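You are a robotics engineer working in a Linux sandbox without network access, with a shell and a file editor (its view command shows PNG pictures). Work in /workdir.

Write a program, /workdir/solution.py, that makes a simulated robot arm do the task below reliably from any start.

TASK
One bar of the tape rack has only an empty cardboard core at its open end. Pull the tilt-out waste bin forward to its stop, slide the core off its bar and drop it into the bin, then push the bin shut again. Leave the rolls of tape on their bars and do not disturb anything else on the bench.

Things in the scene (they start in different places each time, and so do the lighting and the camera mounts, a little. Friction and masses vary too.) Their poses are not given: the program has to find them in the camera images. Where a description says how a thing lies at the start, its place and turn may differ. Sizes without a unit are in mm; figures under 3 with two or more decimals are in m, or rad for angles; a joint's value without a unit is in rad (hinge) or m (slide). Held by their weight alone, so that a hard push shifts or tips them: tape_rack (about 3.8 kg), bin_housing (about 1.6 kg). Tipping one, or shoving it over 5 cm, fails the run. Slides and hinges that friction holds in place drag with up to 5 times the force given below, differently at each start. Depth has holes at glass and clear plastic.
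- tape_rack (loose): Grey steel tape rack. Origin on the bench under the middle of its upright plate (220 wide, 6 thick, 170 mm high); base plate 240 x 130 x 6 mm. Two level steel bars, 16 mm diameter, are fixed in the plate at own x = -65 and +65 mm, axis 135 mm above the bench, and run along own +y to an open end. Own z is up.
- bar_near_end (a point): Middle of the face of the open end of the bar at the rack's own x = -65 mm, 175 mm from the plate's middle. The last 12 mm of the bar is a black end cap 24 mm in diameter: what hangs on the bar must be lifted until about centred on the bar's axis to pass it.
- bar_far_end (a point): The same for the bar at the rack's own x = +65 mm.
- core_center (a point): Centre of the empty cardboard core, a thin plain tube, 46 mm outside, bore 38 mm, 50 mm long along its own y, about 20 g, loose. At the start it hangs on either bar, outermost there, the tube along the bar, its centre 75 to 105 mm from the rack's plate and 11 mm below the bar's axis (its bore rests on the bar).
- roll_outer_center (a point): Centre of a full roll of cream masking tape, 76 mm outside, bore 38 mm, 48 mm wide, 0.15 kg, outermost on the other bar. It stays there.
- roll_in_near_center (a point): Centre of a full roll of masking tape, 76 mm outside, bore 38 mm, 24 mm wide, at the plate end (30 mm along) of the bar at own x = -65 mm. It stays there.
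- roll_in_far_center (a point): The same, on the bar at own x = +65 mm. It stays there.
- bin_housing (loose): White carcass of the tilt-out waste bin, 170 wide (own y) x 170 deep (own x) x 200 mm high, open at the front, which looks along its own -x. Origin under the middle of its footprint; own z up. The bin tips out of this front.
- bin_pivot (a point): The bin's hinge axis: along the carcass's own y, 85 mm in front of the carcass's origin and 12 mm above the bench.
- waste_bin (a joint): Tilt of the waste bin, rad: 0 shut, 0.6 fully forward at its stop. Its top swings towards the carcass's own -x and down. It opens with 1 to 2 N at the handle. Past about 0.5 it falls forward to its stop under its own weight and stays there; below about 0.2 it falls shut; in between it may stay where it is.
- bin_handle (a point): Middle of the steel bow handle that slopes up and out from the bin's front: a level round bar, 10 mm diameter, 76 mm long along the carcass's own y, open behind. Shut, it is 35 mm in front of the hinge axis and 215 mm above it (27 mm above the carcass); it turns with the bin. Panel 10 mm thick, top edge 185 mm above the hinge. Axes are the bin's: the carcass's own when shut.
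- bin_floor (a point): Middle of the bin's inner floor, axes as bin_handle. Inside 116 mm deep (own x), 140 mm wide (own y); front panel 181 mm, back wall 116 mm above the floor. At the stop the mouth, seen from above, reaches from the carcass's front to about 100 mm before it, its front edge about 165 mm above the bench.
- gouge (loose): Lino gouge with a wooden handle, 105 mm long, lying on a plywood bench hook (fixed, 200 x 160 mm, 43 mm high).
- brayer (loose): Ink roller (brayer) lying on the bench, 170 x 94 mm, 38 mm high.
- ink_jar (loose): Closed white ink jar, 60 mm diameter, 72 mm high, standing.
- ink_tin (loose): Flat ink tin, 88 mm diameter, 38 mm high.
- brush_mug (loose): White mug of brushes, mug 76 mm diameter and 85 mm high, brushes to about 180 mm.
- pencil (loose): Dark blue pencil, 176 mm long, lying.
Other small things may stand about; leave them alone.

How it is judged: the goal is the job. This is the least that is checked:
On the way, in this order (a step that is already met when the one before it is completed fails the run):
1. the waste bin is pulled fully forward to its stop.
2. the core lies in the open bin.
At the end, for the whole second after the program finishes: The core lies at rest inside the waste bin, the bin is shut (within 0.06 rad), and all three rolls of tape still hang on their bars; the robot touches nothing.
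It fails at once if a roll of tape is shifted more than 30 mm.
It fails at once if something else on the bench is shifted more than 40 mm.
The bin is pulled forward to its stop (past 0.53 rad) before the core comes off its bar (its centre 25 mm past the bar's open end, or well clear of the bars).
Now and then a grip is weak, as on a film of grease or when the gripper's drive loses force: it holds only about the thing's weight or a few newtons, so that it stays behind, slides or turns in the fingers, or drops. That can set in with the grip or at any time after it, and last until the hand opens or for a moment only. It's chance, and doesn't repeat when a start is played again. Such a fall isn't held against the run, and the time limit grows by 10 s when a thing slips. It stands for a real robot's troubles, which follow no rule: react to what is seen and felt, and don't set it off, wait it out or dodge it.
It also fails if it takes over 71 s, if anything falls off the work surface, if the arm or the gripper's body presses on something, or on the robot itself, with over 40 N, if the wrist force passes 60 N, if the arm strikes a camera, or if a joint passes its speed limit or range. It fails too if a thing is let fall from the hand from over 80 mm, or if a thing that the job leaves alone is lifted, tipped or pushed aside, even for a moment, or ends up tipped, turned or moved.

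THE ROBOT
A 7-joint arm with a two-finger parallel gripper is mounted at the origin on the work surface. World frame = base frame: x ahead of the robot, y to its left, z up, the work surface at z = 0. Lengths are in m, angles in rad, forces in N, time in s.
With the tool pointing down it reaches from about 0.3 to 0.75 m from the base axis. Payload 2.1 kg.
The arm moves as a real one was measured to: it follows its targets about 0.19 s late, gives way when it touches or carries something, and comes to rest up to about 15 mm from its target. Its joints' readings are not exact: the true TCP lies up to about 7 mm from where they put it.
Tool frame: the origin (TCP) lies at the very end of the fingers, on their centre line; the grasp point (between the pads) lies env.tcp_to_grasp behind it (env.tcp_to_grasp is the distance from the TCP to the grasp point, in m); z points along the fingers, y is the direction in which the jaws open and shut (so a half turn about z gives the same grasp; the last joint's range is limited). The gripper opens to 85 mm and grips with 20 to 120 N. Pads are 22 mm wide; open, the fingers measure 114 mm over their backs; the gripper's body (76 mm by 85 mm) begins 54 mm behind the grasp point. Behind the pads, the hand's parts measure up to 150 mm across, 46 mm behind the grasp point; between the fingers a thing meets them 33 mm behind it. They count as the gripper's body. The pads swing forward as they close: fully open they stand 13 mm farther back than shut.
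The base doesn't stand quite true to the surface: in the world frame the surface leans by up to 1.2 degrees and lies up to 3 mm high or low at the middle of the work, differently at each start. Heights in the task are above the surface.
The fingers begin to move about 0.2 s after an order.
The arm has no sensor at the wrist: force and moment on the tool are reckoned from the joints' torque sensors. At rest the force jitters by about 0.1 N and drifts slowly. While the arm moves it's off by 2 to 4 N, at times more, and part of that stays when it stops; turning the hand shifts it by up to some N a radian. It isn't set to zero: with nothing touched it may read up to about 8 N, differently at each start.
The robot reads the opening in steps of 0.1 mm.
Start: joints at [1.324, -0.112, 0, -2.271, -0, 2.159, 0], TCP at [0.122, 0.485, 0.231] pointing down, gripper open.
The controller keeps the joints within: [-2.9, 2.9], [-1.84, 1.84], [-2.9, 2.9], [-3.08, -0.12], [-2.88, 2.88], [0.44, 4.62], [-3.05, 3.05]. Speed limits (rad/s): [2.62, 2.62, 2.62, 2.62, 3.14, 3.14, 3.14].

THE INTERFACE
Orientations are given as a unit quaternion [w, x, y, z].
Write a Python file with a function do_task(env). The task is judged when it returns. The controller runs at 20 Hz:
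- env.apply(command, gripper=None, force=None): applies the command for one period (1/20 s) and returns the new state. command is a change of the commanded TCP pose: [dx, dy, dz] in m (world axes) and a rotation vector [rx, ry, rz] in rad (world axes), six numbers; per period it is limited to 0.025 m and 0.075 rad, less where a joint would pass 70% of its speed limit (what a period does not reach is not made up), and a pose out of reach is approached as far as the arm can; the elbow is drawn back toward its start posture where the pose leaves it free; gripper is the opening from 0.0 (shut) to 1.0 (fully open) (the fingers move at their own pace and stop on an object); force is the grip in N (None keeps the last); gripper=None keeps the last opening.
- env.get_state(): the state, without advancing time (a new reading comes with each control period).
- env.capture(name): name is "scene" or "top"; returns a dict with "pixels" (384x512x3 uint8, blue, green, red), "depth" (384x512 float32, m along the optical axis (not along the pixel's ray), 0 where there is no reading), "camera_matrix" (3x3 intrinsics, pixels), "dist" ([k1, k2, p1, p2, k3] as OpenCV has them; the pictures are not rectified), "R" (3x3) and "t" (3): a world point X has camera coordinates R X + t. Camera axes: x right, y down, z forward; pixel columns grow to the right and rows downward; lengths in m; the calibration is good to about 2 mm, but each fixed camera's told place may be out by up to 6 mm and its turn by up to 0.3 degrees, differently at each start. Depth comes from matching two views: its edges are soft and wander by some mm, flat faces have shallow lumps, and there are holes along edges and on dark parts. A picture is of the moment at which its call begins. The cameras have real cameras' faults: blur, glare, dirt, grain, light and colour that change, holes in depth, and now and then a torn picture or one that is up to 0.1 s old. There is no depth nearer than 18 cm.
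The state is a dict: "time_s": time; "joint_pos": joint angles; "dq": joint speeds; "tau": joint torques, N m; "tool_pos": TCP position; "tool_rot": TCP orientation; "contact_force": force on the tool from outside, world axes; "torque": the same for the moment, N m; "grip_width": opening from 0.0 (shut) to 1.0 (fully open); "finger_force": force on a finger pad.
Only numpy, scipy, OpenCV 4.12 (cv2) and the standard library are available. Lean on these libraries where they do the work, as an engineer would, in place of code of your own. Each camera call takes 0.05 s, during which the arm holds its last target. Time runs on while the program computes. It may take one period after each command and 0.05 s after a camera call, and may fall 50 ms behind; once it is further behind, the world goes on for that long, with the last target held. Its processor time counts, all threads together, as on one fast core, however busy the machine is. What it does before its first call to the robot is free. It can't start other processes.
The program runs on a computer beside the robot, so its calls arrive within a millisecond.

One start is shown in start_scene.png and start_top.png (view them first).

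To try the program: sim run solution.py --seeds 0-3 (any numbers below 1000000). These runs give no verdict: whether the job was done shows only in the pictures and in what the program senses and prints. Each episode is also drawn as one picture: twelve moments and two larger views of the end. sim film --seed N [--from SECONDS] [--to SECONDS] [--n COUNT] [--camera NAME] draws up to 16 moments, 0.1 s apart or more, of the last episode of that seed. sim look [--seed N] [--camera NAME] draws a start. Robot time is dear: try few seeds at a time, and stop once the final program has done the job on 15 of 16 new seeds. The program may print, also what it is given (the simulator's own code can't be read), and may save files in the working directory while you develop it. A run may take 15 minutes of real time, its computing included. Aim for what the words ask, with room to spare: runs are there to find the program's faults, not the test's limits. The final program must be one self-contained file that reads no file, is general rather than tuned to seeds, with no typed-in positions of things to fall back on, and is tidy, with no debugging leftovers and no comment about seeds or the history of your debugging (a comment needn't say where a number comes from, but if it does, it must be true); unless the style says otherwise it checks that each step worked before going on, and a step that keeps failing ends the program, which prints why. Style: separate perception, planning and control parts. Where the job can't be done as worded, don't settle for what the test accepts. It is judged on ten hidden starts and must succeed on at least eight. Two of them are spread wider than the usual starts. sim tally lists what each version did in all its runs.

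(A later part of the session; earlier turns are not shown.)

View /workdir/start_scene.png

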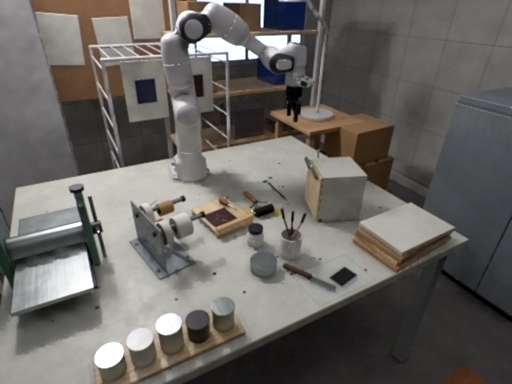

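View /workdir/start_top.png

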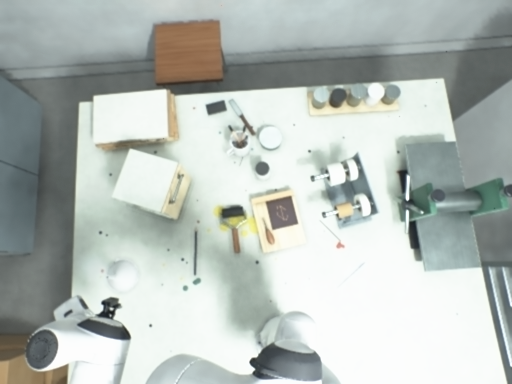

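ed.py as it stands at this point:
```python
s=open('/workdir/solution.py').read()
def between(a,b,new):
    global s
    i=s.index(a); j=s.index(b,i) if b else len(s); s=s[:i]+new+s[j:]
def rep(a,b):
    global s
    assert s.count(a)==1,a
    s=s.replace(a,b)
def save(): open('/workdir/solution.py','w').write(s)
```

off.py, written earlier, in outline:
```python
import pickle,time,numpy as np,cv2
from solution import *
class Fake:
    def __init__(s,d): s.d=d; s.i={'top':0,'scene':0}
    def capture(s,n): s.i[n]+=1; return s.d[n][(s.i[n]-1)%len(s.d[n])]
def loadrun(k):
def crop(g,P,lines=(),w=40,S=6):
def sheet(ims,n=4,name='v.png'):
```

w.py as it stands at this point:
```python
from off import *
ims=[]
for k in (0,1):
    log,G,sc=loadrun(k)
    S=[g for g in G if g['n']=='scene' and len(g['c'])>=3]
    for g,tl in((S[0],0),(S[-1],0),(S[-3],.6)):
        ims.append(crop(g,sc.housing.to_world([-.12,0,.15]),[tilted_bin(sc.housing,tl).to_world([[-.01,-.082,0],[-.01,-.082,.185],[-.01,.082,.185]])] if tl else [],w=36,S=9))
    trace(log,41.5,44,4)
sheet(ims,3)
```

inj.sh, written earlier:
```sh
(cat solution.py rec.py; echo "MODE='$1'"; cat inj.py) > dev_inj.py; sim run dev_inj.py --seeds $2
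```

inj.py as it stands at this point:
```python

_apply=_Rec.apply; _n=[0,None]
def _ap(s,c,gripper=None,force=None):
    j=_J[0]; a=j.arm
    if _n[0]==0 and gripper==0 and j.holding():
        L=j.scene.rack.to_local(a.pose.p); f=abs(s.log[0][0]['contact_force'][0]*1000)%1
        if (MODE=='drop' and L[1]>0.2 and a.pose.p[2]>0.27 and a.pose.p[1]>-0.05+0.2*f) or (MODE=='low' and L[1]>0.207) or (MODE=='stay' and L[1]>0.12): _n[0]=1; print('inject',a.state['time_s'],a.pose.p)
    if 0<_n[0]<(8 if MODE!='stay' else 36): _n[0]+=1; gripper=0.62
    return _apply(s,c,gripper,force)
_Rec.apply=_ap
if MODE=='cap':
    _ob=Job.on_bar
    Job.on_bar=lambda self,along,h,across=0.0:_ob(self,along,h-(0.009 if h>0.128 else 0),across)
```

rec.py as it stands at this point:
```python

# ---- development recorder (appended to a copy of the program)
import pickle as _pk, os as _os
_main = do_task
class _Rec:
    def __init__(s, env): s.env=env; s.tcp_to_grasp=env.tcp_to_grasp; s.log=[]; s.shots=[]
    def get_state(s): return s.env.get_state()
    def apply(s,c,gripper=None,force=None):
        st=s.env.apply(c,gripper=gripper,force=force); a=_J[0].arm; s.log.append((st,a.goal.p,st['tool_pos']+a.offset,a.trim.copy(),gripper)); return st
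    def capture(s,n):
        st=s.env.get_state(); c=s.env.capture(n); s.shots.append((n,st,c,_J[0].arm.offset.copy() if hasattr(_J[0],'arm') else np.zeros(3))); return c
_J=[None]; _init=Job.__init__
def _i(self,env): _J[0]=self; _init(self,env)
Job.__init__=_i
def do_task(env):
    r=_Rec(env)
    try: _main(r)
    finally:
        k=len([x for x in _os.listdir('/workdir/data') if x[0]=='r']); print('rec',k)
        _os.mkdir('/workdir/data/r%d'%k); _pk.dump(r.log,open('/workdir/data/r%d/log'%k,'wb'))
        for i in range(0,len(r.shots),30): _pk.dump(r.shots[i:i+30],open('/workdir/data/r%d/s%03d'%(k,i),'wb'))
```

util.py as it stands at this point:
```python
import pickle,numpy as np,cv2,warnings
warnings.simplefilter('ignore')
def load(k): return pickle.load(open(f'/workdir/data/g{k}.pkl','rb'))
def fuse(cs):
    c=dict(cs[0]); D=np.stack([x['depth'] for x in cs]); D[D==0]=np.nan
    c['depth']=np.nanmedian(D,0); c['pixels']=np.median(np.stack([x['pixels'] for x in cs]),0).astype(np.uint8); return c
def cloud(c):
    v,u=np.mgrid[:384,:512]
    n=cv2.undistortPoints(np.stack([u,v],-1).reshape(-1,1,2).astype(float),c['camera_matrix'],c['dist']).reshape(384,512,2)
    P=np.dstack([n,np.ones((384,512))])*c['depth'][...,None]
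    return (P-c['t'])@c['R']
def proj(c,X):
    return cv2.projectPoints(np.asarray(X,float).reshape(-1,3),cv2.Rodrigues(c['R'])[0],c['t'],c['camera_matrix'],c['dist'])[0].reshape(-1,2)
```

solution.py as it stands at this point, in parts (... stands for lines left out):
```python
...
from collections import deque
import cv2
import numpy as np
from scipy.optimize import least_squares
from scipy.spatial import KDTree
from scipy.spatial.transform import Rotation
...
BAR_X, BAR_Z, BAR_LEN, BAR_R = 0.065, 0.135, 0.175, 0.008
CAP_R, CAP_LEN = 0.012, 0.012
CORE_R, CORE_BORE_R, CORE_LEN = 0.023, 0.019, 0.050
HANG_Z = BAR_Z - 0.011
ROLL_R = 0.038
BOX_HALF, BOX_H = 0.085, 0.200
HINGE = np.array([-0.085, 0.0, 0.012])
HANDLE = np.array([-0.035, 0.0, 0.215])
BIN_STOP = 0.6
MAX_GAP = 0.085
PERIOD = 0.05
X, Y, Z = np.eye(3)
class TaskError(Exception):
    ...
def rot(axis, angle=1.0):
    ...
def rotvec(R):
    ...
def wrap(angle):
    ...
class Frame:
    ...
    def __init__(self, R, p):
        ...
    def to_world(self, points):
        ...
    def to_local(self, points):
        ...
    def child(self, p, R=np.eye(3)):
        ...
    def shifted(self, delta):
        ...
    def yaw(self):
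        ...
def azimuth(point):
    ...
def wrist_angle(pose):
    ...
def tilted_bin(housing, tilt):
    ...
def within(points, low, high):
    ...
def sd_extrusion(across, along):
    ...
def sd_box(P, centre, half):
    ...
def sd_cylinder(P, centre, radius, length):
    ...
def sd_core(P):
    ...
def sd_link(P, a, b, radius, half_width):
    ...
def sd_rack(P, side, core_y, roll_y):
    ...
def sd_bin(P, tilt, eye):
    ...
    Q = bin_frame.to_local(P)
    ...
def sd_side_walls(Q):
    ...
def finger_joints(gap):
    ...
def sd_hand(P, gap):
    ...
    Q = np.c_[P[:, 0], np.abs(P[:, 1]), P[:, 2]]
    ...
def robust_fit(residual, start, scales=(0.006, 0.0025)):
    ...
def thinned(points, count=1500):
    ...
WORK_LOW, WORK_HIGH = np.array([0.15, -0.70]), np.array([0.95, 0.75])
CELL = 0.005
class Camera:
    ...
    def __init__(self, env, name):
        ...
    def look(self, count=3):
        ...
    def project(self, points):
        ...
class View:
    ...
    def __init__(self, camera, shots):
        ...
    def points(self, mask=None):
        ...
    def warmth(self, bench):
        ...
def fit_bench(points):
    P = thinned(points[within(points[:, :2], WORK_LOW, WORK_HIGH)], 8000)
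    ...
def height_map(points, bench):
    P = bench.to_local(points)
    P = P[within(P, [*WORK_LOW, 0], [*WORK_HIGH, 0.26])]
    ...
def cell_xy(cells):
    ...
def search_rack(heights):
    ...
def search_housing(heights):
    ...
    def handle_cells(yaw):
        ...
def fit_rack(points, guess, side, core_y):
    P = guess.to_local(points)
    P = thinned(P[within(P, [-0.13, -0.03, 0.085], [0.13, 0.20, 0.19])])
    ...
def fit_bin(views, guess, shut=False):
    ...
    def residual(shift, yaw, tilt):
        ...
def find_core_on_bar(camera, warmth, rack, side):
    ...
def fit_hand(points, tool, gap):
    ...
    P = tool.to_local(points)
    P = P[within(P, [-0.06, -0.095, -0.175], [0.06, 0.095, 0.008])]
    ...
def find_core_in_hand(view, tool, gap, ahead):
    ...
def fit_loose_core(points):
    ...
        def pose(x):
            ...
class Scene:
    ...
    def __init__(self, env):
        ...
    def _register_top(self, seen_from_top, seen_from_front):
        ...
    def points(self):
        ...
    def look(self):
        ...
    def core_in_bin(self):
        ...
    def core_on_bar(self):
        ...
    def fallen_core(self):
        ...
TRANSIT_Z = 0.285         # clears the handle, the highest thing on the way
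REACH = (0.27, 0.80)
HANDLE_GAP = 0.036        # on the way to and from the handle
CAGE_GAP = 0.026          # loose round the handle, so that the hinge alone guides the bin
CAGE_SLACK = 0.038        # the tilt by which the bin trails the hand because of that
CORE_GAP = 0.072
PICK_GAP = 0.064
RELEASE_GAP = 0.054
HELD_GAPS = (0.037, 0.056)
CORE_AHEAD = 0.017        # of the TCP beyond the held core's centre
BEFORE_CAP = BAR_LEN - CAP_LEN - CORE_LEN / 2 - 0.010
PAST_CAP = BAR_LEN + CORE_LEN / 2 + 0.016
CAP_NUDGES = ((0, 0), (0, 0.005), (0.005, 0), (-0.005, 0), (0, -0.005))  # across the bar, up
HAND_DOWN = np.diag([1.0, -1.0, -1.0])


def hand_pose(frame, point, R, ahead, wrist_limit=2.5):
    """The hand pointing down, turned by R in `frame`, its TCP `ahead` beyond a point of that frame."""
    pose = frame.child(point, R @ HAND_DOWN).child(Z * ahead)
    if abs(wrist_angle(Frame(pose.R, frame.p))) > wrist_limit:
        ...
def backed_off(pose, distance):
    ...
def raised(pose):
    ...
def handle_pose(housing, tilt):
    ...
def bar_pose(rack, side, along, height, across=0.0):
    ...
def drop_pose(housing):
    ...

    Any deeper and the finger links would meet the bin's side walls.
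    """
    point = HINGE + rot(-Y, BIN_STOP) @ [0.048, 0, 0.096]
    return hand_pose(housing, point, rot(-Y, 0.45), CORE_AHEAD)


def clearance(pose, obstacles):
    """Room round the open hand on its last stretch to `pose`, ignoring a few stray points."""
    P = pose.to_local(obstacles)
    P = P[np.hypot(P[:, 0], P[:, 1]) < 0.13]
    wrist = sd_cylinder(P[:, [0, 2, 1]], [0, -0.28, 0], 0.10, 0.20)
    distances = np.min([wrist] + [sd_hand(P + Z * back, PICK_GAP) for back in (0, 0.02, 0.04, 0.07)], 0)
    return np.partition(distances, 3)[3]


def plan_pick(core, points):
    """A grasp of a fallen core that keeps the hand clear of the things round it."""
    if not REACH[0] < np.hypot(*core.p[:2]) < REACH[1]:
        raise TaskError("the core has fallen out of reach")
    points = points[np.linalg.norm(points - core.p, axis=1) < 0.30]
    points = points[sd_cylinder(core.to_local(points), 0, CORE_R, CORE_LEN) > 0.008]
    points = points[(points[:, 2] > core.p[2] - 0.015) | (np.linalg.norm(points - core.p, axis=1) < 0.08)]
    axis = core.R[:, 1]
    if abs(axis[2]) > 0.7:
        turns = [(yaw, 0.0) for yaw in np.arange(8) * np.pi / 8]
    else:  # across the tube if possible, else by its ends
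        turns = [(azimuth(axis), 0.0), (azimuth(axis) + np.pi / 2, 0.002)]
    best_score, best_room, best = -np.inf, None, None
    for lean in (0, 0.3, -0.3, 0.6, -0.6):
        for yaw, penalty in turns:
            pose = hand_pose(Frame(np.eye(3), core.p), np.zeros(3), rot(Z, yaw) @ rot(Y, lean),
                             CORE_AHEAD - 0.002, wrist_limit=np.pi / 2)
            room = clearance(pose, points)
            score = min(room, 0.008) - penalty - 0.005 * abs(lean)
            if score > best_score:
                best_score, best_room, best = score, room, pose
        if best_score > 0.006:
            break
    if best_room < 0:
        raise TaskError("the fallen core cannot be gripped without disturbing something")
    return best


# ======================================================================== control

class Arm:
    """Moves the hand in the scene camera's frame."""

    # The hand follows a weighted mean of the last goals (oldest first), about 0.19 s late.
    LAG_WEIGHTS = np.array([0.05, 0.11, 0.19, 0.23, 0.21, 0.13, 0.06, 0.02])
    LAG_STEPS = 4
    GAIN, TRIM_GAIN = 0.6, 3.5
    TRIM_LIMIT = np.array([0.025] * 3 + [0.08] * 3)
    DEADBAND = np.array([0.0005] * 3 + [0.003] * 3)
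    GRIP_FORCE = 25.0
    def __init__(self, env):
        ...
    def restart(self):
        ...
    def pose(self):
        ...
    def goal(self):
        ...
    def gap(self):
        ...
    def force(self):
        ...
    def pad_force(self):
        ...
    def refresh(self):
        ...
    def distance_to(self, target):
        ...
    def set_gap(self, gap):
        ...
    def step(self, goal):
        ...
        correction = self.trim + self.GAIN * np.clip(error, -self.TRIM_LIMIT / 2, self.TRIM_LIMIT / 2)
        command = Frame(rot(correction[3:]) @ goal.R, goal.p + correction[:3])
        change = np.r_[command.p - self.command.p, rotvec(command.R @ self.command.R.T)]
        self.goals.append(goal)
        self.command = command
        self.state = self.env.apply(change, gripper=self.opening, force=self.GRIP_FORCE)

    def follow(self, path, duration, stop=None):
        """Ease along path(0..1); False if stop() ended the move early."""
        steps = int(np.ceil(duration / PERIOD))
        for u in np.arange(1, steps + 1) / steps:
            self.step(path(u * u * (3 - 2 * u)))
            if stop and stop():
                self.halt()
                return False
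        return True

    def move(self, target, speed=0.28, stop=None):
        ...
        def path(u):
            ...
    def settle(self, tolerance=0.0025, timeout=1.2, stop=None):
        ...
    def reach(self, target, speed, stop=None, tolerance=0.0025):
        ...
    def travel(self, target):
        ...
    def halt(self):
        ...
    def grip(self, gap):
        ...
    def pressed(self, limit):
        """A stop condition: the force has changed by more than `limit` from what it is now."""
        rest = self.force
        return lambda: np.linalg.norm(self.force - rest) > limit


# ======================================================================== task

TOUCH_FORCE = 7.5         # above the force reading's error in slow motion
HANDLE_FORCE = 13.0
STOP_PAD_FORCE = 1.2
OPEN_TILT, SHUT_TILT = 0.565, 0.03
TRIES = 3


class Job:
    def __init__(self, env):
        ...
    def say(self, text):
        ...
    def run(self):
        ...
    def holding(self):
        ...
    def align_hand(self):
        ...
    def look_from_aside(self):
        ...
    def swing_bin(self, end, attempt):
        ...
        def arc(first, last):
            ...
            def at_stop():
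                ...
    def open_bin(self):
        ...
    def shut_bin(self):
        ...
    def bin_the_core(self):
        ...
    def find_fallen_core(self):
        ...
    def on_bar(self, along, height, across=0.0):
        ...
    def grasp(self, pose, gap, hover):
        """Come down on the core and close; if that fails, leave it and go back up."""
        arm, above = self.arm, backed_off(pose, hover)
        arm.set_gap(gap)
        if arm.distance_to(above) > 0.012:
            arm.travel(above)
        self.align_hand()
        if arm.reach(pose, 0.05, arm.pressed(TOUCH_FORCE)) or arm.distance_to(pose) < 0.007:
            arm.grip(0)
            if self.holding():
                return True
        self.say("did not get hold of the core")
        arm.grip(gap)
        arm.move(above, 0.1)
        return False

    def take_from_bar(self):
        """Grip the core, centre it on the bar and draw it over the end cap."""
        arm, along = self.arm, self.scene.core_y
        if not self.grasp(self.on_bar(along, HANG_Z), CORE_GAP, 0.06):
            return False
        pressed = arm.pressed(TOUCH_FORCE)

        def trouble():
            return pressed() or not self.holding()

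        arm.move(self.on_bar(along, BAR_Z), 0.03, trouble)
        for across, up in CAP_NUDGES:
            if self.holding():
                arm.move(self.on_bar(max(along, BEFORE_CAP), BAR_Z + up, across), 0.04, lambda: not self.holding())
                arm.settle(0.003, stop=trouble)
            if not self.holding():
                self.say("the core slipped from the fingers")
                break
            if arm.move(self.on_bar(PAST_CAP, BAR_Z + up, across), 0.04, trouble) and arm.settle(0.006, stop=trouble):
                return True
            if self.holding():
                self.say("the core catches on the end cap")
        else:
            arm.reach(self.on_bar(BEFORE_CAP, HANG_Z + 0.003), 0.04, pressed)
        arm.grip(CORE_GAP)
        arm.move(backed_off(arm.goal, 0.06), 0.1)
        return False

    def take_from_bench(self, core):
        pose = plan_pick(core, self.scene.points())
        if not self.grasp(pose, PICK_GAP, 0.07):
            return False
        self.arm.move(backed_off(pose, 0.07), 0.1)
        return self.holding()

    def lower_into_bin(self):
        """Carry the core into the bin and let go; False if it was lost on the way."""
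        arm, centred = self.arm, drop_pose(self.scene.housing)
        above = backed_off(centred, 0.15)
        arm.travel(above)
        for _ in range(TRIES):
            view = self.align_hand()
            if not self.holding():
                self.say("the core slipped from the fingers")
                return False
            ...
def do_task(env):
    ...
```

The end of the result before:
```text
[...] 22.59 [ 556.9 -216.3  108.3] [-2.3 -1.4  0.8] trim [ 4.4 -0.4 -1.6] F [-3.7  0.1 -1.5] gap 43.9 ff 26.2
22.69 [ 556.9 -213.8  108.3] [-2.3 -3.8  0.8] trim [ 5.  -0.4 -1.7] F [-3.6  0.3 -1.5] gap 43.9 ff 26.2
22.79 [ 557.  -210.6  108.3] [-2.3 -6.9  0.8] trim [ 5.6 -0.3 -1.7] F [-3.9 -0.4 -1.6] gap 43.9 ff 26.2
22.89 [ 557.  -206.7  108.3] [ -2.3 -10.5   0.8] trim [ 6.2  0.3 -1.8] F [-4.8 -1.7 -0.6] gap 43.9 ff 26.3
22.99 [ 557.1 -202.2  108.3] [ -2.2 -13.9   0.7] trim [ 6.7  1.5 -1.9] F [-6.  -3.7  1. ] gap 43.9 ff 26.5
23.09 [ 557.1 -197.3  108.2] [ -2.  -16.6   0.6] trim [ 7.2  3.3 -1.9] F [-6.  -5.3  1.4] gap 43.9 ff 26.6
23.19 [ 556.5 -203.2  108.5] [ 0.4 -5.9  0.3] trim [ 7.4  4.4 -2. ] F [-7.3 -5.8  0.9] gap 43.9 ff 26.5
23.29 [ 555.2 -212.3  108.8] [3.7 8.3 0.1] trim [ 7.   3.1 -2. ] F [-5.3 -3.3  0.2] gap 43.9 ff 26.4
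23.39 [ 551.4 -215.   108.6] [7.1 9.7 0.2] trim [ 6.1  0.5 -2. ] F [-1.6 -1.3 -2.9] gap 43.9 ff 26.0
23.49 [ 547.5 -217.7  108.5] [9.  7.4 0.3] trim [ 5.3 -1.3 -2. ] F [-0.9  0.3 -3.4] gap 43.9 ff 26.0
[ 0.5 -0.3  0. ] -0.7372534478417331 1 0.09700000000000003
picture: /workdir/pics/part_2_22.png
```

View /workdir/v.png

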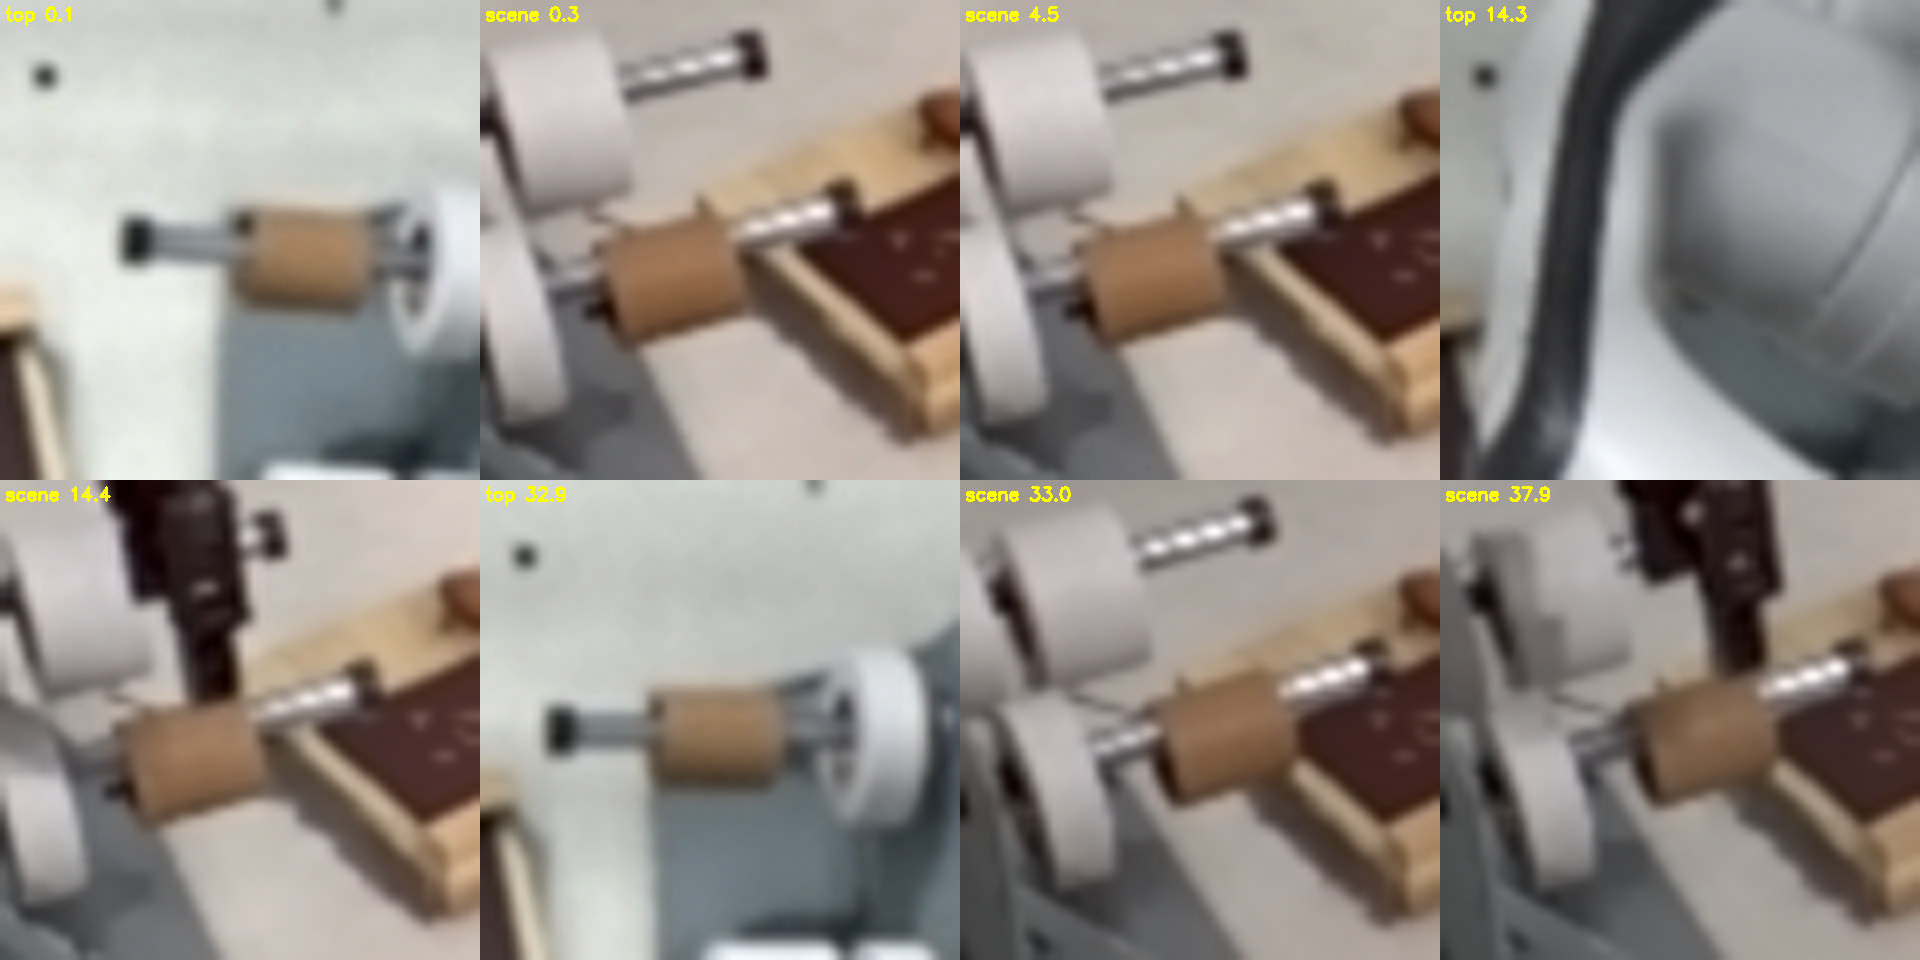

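```bash
cd /workdir; export OMP_NUM_THREADS=1 OPENBLAS_NUM_THREADS=1
python3 - <<'EOF'
from ed import *
between("    def take_from_bar(","    def take_from_bench",'''    def take_from_bar(self):
        """Grip the core and draw it off its bar; if it catches on the cap, hang it up and grip it anew."""
        arm, scene = self.arm, self.scene
        for across, up in CAP_NUDGES:
            if not self.grasp(self.on_bar(scene.core_y, HANG_Z, across), CORE_GAP, 0.06):
                return False
            if self.draw_over_cap(across, BAR_Z + up):
                return True
            caught = self.holding()
            self.say("the core catches on the end cap" if caught else "the core slipped from the fingers")
            if caught:
                scene.core_y = BEFORE_CAP - 0.010
                arm.reach(self.on_bar(scene.core_y, BAR_Z - 0.004, across), 0.04, arm.pressed(2 * TOUCH_FORCE), 0.004)
            arm.grip(CORE_GAP)
            arm.reach(backed_off(arm.goal, 0.05), 0.1, tolerance=0.005)
            if not caught:
                return False
            scene.rack = fit_rack(scene.front.look().points(), scene.rack, scene.side, scene.core_y)
        raise TaskError("the core does not pass the end cap")

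    def draw_over_cap(self, across, height):
        """Centre the held core on the bar, creep onto the cap and pull clear; False if it catches or slips."""
        arm, along = self.arm, self.scene.core_y
        start = max(along, BEFORE_CAP)
        pressed = arm.pressed(TOUCH_FORCE)

        def at(place):
            return self.on_bar(place, height, across)

        def trouble():
            return pressed() or not self.holding()

        if not (arm.move(at(along), 0.03, trouble) and arm.reach(at(start), 0.04, trouble, 0.003)):
            return False
        blocked = arm.blocked(self.scene.rack.R[:, 1], CATCH_FORCE)
        return (arm.follow(lambda u: at(start + u * CREEP_LENGTH), CREEP_LENGTH / CREEP_SPEED,
                           lambda: blocked() or trouble(), eased=False)
                and arm.reach(at(PAST_CAP), 0.055, trouble, 0.006))

''')
rep("((0, 0), (0, 0.005), (0.005, 0), (-0.005, 0), (0, -0.005))  # across the bar, up","((0, 0), (0, 0.002), (0.005, 0.001), (-0.005, 0.001))  # per try: across the bar, up")
rep("PAST_CAP =","CREEP_LENGTH, CREEP_SPEED = 0.024, 0.016\nPAST_CAP =")
rep("STOP_PAD_FORCE = 1.2","CATCH_FORCE = 3.0\nSTOP_PAD_FORCE = 1.2")
rep('''    def follow(self, path, duration, stop=None):
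        """Ease along path(0..1)''','''    def follow(self, path, duration, stop=None, eased=True):
        """Go along path(0..1)''')
rep("path(u * u * (3 - 2 * u))","path(u * u * (3 - 2 * u) if eased else u)")
rep('''        return lambda: np.linalg.norm(self.force - rest) > limit
''','''        return lambda: np.linalg.norm(self.force - rest) > limit

    def blocked(self, direction, limit):
        """A stop condition: the force against `direction` has risen by `limit` within the last moments."""
        recent = deque([-self.force @ direction], 12)

        def check():
            recent.append(-self.force @ direction)
            return min(recent[-1], recent[-2]) - np.median(recent) > limit

        return check
''')
rep('''        if arm.distance_to(above) > 0.012:
            arm.travel(above)
        self.align_hand()
''','''        if arm.distance_to(above) > 0.04:
            arm.travel(above)
        elif arm.distance_to(above) > 0.008:
            arm.reach(above, 0.1, tolerance=0.005)
        self.align_hand()
''')
save()
EOF
cat > probe.py <<'E'

def _probe(self,across,height):
    a=self.arm; rk=self.scene.rack; y=0.115
    a.reach(self.on_bar(y,BAR_Z),0.03); c=self.on_bar(y,BAR_Z); out=[]
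    for d in (rk.R[:,0],-rk.R[:,0],rk.R[:,2],-rk.R[:,2]):
        b=a.blocked(d,2.0); r=a.force
        ok=a.follow(lambda u:c.shifted(d*.022*u),2.0,lambda:(r-a.force)@d>4,eased=False)
        out.append(round((a.pose.p-c.p)@d*1e3,1)); a.reach(c,0.03)
    print('probe',out,'centre x %.1f z %.1f'%((out[0]-out[1])/2,(out[2]-out[3])/2),'side',self.scene.side,'yaw %.0f'%np.degrees(rk.yaw),np.round(a.offset*1e3,1))
    raise TaskError('probe')
Job.draw_over_cap=_probe
def _open(self): pass
Job.open_bin=_open
E
cat solution.py probe.py > dev_probe.py; sim run dev_probe.py --seeds 23-28 | grep -E "probe |peaks|Trace|Error"
```

```text
  peaks (forces smoothed over 0.04 s; joint_speed as a share of its limit): {'wrist_N': 5.08, 'joint_speed': 0.39}
    probe [np.float64(11.8), np.float64(10.3), np.float64(12.1), np.float64(11.3)] centre x 0.8 z 0.4 side 1 yaw 7 [-2.9  5.9 -5.6]
  peaks (forces smoothed over 0.04 s; joint_speed as a share of its limit): {'wrist_N': 5.05, 'joint_speed': 0.33}
    probe [np.float64(11.2), np.float64(10.9), np.float64(11.9), np.float64(11.5)] centre x 0.1 z 0.2 side 1 yaw 0 [-1.6  6.6 -7.6]
  peaks (forces smoothed over 0.04 s; joint_speed as a share of its limit): {'wrist_N': 4.23, 'joint_speed': 0.38}
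    probe [np.float64(11.2), np.float64(11.1), np.float64(10.6), np.float64(12.6)] centre x 0.0 z -1.0 side -1 yaw 12 [-3.5  2.9 -9.4]
  peaks (forces smoothed over 0.04 s; joint_speed as a share of its limit): {'wrist_N': 5.97, 'joint_speed': 0.36}
    probe [np.float64(12.2), np.float64(10.0), np.float64(10.4), np.float64(12.9)] centre x 1.1 z -1.2 side -1 yaw 6 [-1.1  3.2 -5.8]
  peaks (forces smoothed over 0.04 s; joint_speed as a share of its limit): {'wrist_N': 4.47, 'joint_speed': 0.38}
    probe [np.float64(11.0), np.float64(10.8), np.float64(10.3), np.float64(12.9)] centre x 0.1 z -1.3 side 1 yaw -5 [ 2.8  7.5 -7.2]
  peaks (forces smoothed over 0.04 s; joint_speed as a share of its limit): {'wrist_N': 4.98, 'joint_speed': 0.39}
    probe [np.float64(11.5), np.float64(10.5), np.float64(11.5), np.float64(11.9)] centre x 0.5 z -0.2 side 1 yaw -13 [ 0.8 10.  -1.7]
```

```bash
cd /workdir; export OMP_NUM_THREADS=1 OPENBLAS_NUM_THREADS=1
sed -i "s/a.pose.p\[2\]>0.27 and a.pose.p\[1\]>-0.05+0.2\*f/a.pose.p[2]>0.16+0.12*f/; s/(0.009 if h>0.128 else 0)/(0.009 if h>0.128 and h<0.1355 and h!=BAR_Z-0.004 else 0)/; s/L\[1\]>0.207/L[1]>0.204/" inj.py
sed -i "s/k=len(\[x for x in _os.listdir('\/workdir\/data') if x\[0\]=='r'\]); print('rec',k)/k=100+int(abs(r.log[0][0]['contact_force'][0])*1e6)%900+1000*len([x for x in _os.listdir('\/workdir\/data') if x[0]=='r']); print('rec',k)/" rec.py
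sh inj.sh cap 22; sh inj.sh low 30-31; sh inj.sh drop 32-33
```

```text
seed 22: ran (53.13 s, 0.83 s of it while the program computed)
  peaks (forces smoothed over 0.04 s; joint_speed as a share of its limit): {'wrist_N': 7.08, 'joint_speed': 0.41}
  printed:
    [ 14.4 s] bin pulled to 0.61 rad
    [ 20.1 s] the core catches on the end cap
    [ 40.3 s] the core lies in the bin
    [ 51.5 s] bin pushed to -0.00 rad
    [ 51.5 s] done: the core is in the bin and the bin is shut
    rec 7512
seed 22 drawn, picture: /workdir/pics/film_29_22.png
1 run
seed 30: ran (62.18 s, 1.28 s of it while the program computed)
  peaks (forces smoothed over 0.04 s; joint_speed as a share of its limit): {'wrist_N': 4.38, 'joint_speed': 0.41}
  printed:
    [ 13.9 s] bin pulled to 0.60 rad
    inject 20.4 [ 0.59093802 -0.17541243  0.12007955]
    [ 23.8 s] the core slipped from the fingers
    [ 26.5 s] the core has fallen to [ 0.599 -0.151  0.024]
    [ 48.6 s] the core lies in the bin
    [ 60.5 s] bin pushed to -0.00 rad
    [ 60.5 s] done: the core is in the bin and the bin is shut
    rec 9831
seed 31: ran (29.1 s, 1.2 s of it while the program computed)
  peaks (forces smoothed over 0.04 s; joint_speed as a share of its limit): {'wrist_N': 3.1, 'joint_speed': 0.39}
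  printed:
    [ 13.7 s] bin pulled to 0.60 rad
    inject 20.6333 [ 0.5355373  -0.06909626  0.12079403]
    [ 23.7 s] the core slipped from the fingers
    [ 26.7 s] the core has fallen to [ 0.519 -0.185  0.03 ]
    Stopped: the fallen core cannot be gripped without disturbing something
    rec 8197
seed 30 drawn, picture: /workdir/pics/film_31_30.png
seed 31 drawn, picture: /workdir/pics/film_31_31.png
2 run
seed 32: ran (58.45 s, 1.1 s of it while the program computed)
  peaks (forces smoothed over 0.04 s; joint_speed as a share of its limit): {'wrist_N': 4.33, 'joint_speed': 0.4}
  printed:
    [ 13.8 s] bin pulled to 0.60 rad
    inject 21.1417 [ 0.41447792 -0.14372174  0.27666263]
    [ 24.0 s] the core slipped from the fingers
    [ 27.3 s] the core has fallen to [0.439 0.071 0.027]
    [ 45.0 s] the core lies in the bin
    [ 56.7 s] bin pushed to -0.00 rad
    [ 56.7 s] done: the core is in the bin and the bin is shut
    rec 11566
seed 33: ran (59.25 s, 1.35 s of it while the program computed)
  peaks (forces smoothed over 0.04 s; joint_speed as a share of its limit): {'wrist_N': 4.0, 'joint_speed': 0.39}
  printed:
    [ 13.7 s] bin pulled to 0.59 rad
    inject 21.1417 [ 0.46931836 -0.02772861  0.19667898]
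    [ 23.2 s] the core slipped from the fingers
    [ 26.8 s] the core has fallen to [ 0.44  -0.011  0.055]
    [ 45.1 s] the core lies in the bin
    [ 57.5 s] bin pushed to -0.00 rad
    [ 57.5 s] done: the core is in the bin and the bin is shut
    rec 10372
seed 32 drawn, picture: /workdir/pics/film_33_32.png
seed 33 drawn, picture: /workdir/pics/film_33_33.png
2 run
```

```bash
cd /workdir; export OMP_NUM_THREADS=1 OPENBLAS_NUM_THREADS=1; python3 -c "
from off import *
ims=[]
for k in (9831,8197,11566,10372,7512):
    log,G,sc=loadrun(k)
    I=[i for i,g in enumerate(G) if g['n']=='top' and g['t']>20]; i=I[1] if k!=7512 else I[0]
    sc.views=(G[i]['v'],G[i+1]['v']); sc.housing,sc.tilt=fit_bin(sc.views,sc.housing)
    r=fit_rack(sc.points(),sc.rack,sc.side,.1); print(k,'rack moved',sc.rack.to_local(r.p)*1e3,np.degrees(r.yaw-sc.rack.yaw))
    if k==7512: break
    c=sc.fallen_core(); print(c.p*1e3,c.R[:,1]*100,sc.rack.to_local(c.p)*1e3)
    a=np.linspace(0,6.283,30); L=[c.to_world(np.c_[.023*np.cos(a),a*0+y,.023*np.sin(a)]) for y in(-.025,.025)]
    ims+=[crop(G[i],c.p,L),crop(G[i+1],c.p,L)]
sheet(ims)"
```

View /workdir/v.png

View /workdir/pics/film_33_33.png

```text
9831 rack moved [-0.5  0.4 -0.1] -0.20377397498467376
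[ 599.2 -151.    24.5] [-21.3  97.7   2.1] [ 73.8 229.9  22.6]
8197 rack moved [ 0.2  0.6 -0.4] -0.06169557239090882
[ 518.8 -185.5   29.6] [  3.8 -99.8  -5.9] [-83.8  87.7  28.9]
11566 rack moved [-0.3 -0.3 -0.1] -0.4084799324241998
[439.3  70.8  27.1] [ -9.1 -99.5  -3.6] [-59.4 431.2  22.2]
10372 rack moved [-0.1  0.1 -0.4] -0.01886075065778901
[440.2 -11.2  54.6] [ 9.5 99.5 -0.3] [-96.  226.2  54. ]
7512 rack moved [ 1.5  4.1 -0.1] 1.3723802726737773
```

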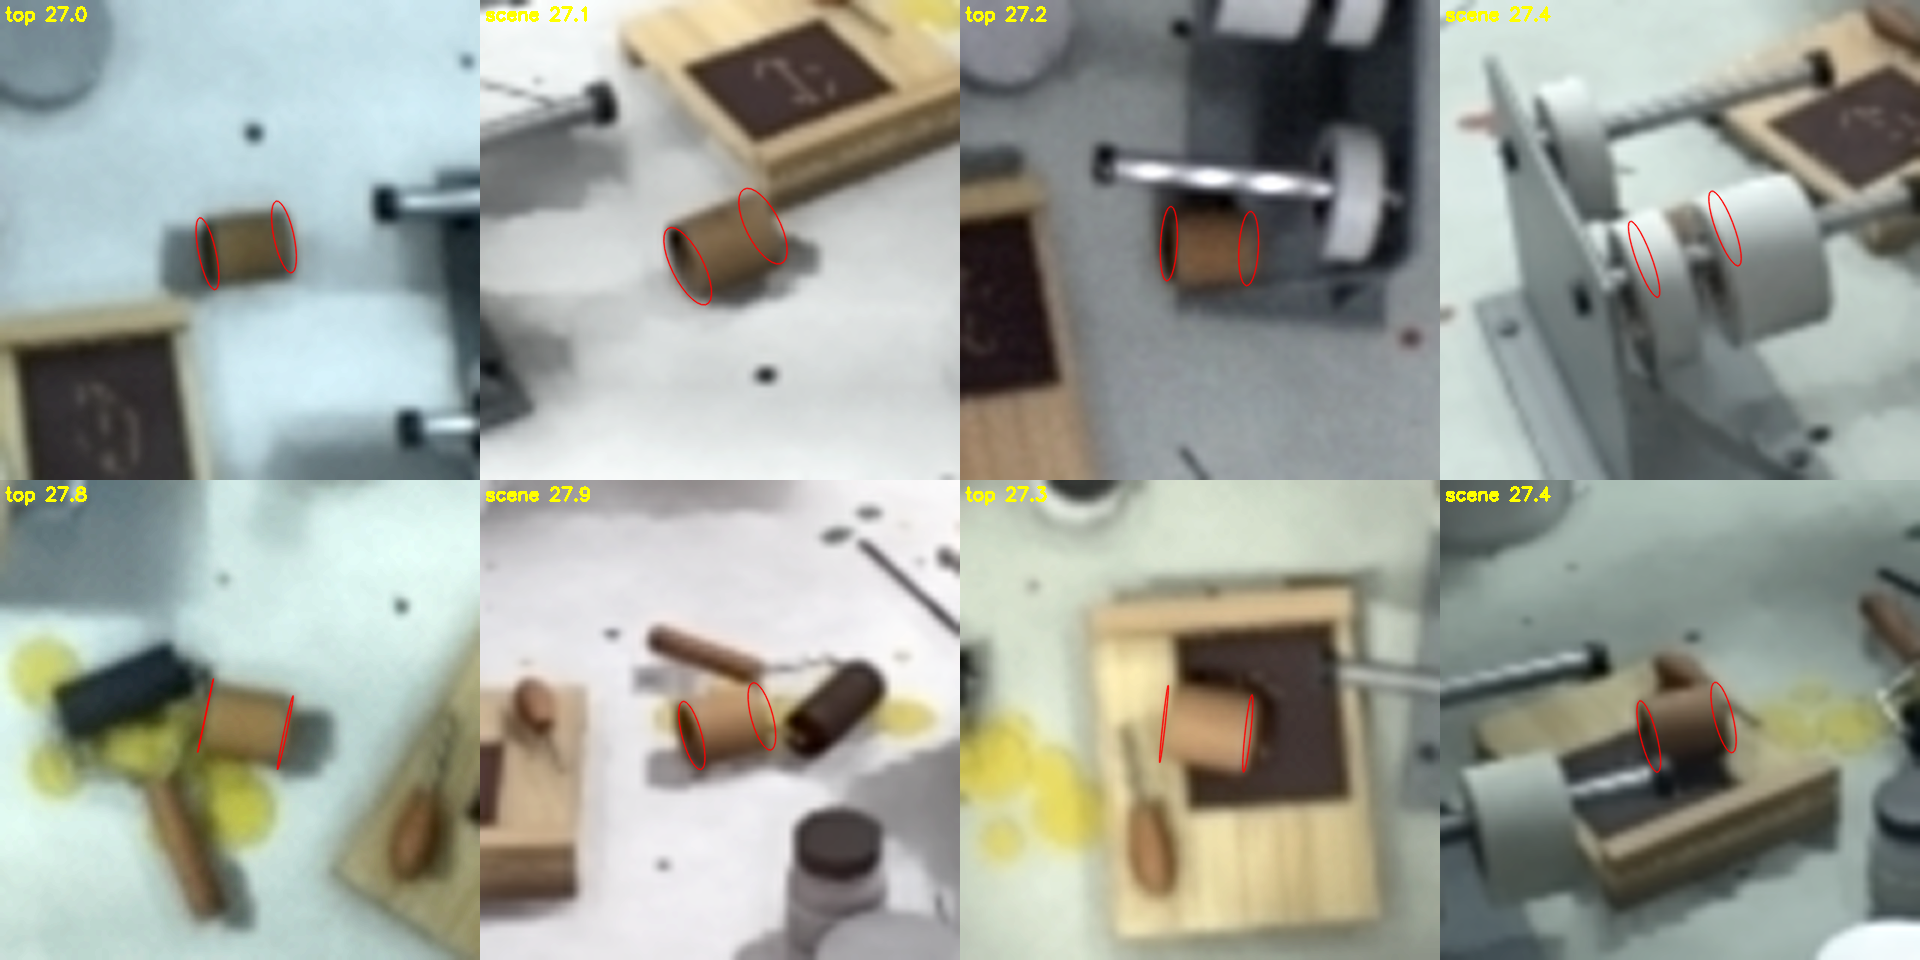

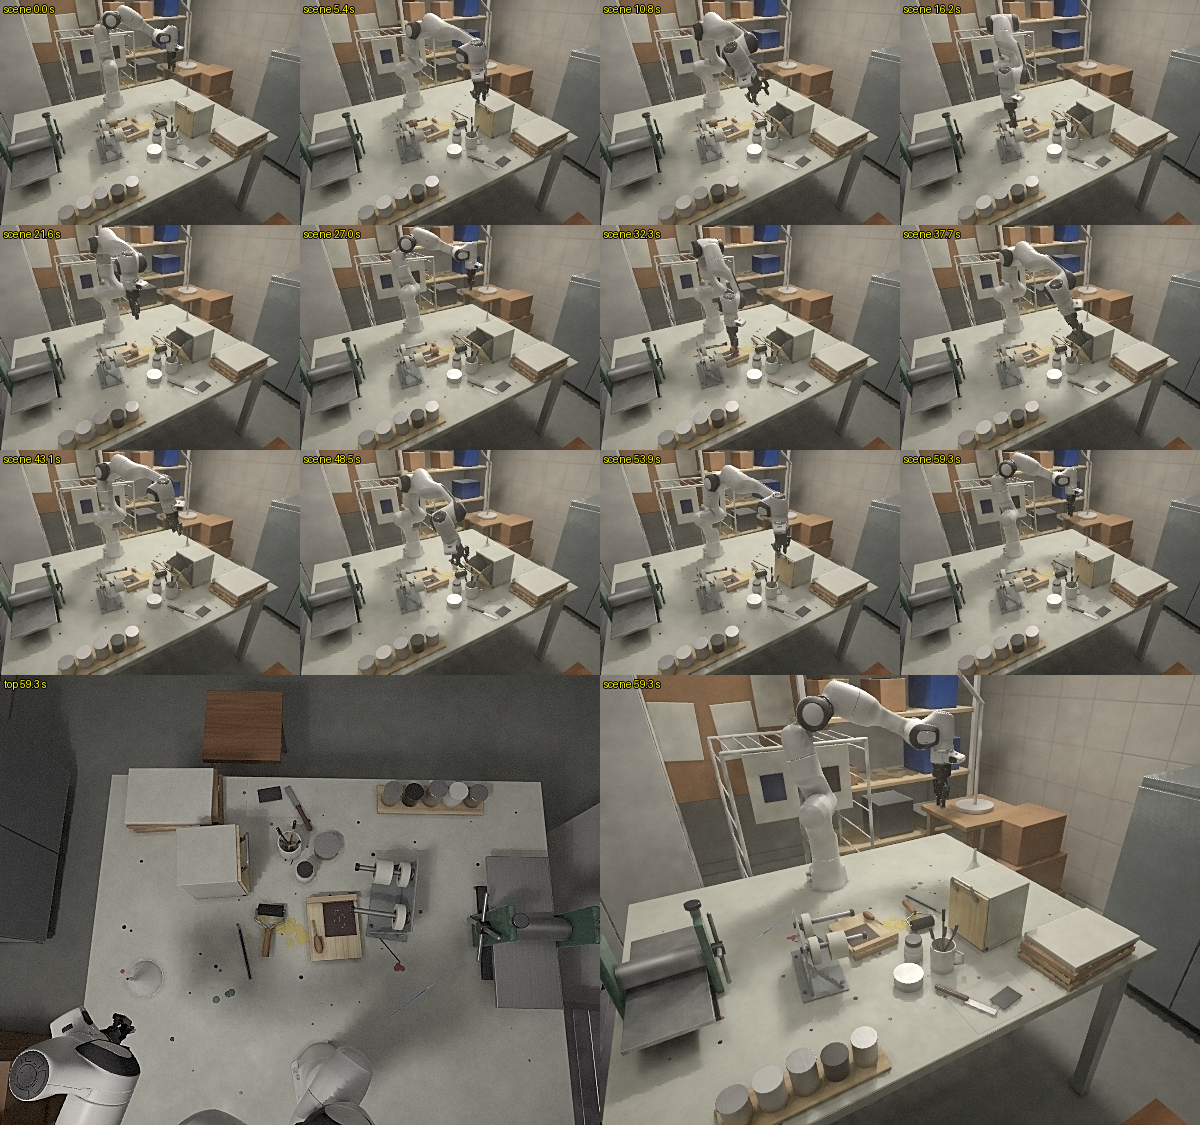

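```bash
cd /workdir; export OMP_NUM_THREADS=1 OPENBLAS_NUM_THREADS=1
python3 - <<'EOF'
from ed import *
between("def clearance(","def plan_pick",'''def clearance(pose, hover, obstacles):
    """Room round the open hand as it comes down to `hover` behind `pose` and then advances to it."""
    above = backed_off(pose, hover)
    way = [backed_off(pose, back) for back in np.linspace(0, hover, 5)] + [above.shifted(Z * up) for up in (0.03, 0.06, 0.10)]
    room = np.inf
    for hand in way:
        P = hand.to_local(obstacles)
        P = P[np.hypot(P[:, 0], P[:, 1]) < 0.11]
        wrist = sd_cylinder(P[:, [0, 2, 1]], [0, -0.28, 0], 0.09, 0.20)
        distances = np.sort(np.minimum(sd_hand(P, PICK_GAP), wrist))
        if len(distances) > STRAY_POINTS:
            room = min(room, distances[STRAY_POINTS])
    return room


''')
rep('''    """A grasp of a fallen core that keeps the hand clear of the things round it."""''','''    """A grasp of a fallen core, and the length of its approach, clear of the things round it."""''')
rep("core.p, axis=1) < 0.30]","core.p, axis=1) < 0.35]")
between("        turns = [(azimuth(axis), 0.0)","# ======================================================================== control",'''        turns = [(azimuth(axis), 0.0), (azimuth(axis) + np.pi / 2, 0.002)]
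    options = []
    for lean in (0, 0.3, -0.3, 0.6, -0.6, 0.85, -0.85, 1.1, -1.1):
        hover = 0.07 + 0.06 * abs(lean)
        for yaw, penalty in turns:
            pose = hand_pose(Frame(np.eye(3), core.p), np.zeros(3), rot(Z, yaw) @ rot(Y, lean),
                             CORE_AHEAD - 0.002, wrist_limit=np.pi / 2)
            room = clearance(pose, hover, points)
            if room > 0:
                options.append((min(room, 0.008) - penalty - 0.003 * abs(lean), pose, hover))
        if any(score > 0.005 for score, _, _ in options):
            break
    if not options:
        raise TaskError("the fallen core cannot be gripped without disturbing something")
    return max(options, key=lambda option: option[0])[1:]


''')
rep("HAND_DOWN = ","STRAY_POINTS = 3          # depth readings that may lie in the hand's way\nHAND_DOWN = ")
rep('''        pose = plan_pick(core, self.scene.points())
        if not self.grasp(pose, PICK_GAP, 0.07):
            return False
        self.arm.move(backed_off(pose, 0.07), 0.1)''','''        pose, hover = plan_pick(core, self.scene.points())
        if not self.grasp(pose, PICK_GAP, hover):
            return False
        self.arm.move(backed_off(pose, hover), 0.08)''')
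save()
EOF
cat > w.py <<'E'
from off import *
import solution,glob
oc=solution.clearance
def cl(p,h,o): r=oc(p,h,o); print('   ',p.R[:,2]*10,p.R[:,1]*10,'%.1f'%(r*1e3)); return r
solution.clearance=cl
for k in (9831,8197,11566,10372):
    log,G,sc=loadrun(k)
    i=[i for i,g in enumerate(G) if g['n']=='top' and g['t']>20][1]
    sc.views=(G[i]['v'],G[i+1]['v']); sc.housing,sc.tilt=fit_bin(sc.views,sc.housing); c=sc.fallen_core(); t=time.process_time(); print(k)
    try: plan_pick(c,sc.points())
    except TaskError as e: print(e)
    print(time.process_time()-t)
S=[Scene(Fake(pickle.load(open(f'data/g{k}.pkl','rb')))) for k in range(12)]+[loadrun(f[6:])[2] for f in sorted(glob.glob('data/r*'))]
for sc in S:
    P=sc.points(); P=P[(sc.bench.to_local(P)[:,2]>.06)&(P[:,2]<.26)&(P[:,0]>.25)]
    P=P[~within(sc.housing.to_local(P),[-.14,-.11,-1],[.12,.11,1])&~within(sc.rack.to_local(P),[-.14,-.05,-1],[.14,.19,1])]
    f=lambda T,g:np.sort(sd_hand(T.to_local(P),g))[2]*1e3
    print('handle %.0f  bar end %.0f'%(f(handle_pose(sc.housing,.66),.036),f(bar_pose(sc.rack,sc.side,PAST_CAP,BAR_Z),.044)))
E
python3 w.py
```

```text
9831
    [  0.   0. -10.] [-9.8 -2.1  0. ] 9.8
    [  0.   0. -10.] [ 2.1 -9.8  0. ] -0.3
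0.06447945899999974
8197
    [  0.   0. -10.] [-10.   -0.4   0. ] -15.0
    [  0.   0. -10.] [  0.4 -10.    0. ] -6.4
    [-0.1  3.  -9.6] [-10.   -0.4   0. ] -21.5
    [-3.  -0.1 -9.6] [  0.4 -10.    0. ] -8.6
    [ 0.1 -3.  -9.6] [-10.   -0.4   0. ] -14.0
    [ 3.   0.1 -9.6] [  0.4 -10.    0. ] 0.5
    [-0.2  5.6 -8.3] [-10.   -0.4   0. ] -21.4
    [-5.6 -0.2 -8.3] [  0.4 -10.    0. ] -34.7
    [ 0.2 -5.6 -8.3] [-10.   -0.4   0. ] -19.3
    [ 5.6  0.2 -8.3] [  0.4 -10.    0. ] -4.3
    [-0.3  7.5 -6.6] [-10.   -0.4   0. ] -12.9
    [-7.5 -0.3 -6.6] [  0.4 -10.    0. ] -49.9
    [ 0.3 -7.5 -6.6] [-10.   -0.4   0. ] -3.1
    [ 7.5  0.3 -6.6] [  0.4 -10.    0. ] -4.6
    [-0.3  8.9 -4.5] [-10.   -0.4   0. ] -59.3
    [-8.9 -0.3 -4.5] [  0.4 -10.    0. ] -50.9
    [ 0.3 -8.9 -4.5] [-10.   -0.4   0. ] -16.0
    [ 8.9  0.3 -4.5] [  0.4 -10.    0. ] -3.3
0.2028541770000003
11566
    [  0.   0. -10.] [10.  -0.9  0. ] 9.6
    [  0.   0. -10.] [ -0.9 -10.    0. ] 1.3
0.05072414899999966
10372
    [  0.   0. -10.] [10.  -0.9  0. ] 8.5
    [  0.   0. -10.] [ -0.9 -10.    0. ] 8.4
0.04629468599999953
handle 181  bar end 123
handle 127  bar end 134
handle 200  bar end 194
handle 126  bar end 198
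handle 169  bar end 156
handle 105  bar end 131
handle 137  bar end 244
handle 67  bar end 116
handle 222  bar end 69
handle 160  bar end 197
handle 220  bar end 133
handle 67  bar end 114
handle 204  bar end 195
handle 129  bar end 137
handle 17  bar end 118
handle 49  bar end 241
handle 129  bar end 137
handle 217  bar end 131
handle 95  bar end 173
handle 191  bar end 62
handle 147  bar end 130
handle 147  bar end 130
handle 64  bar end 65
handle 86  bar end 172
```

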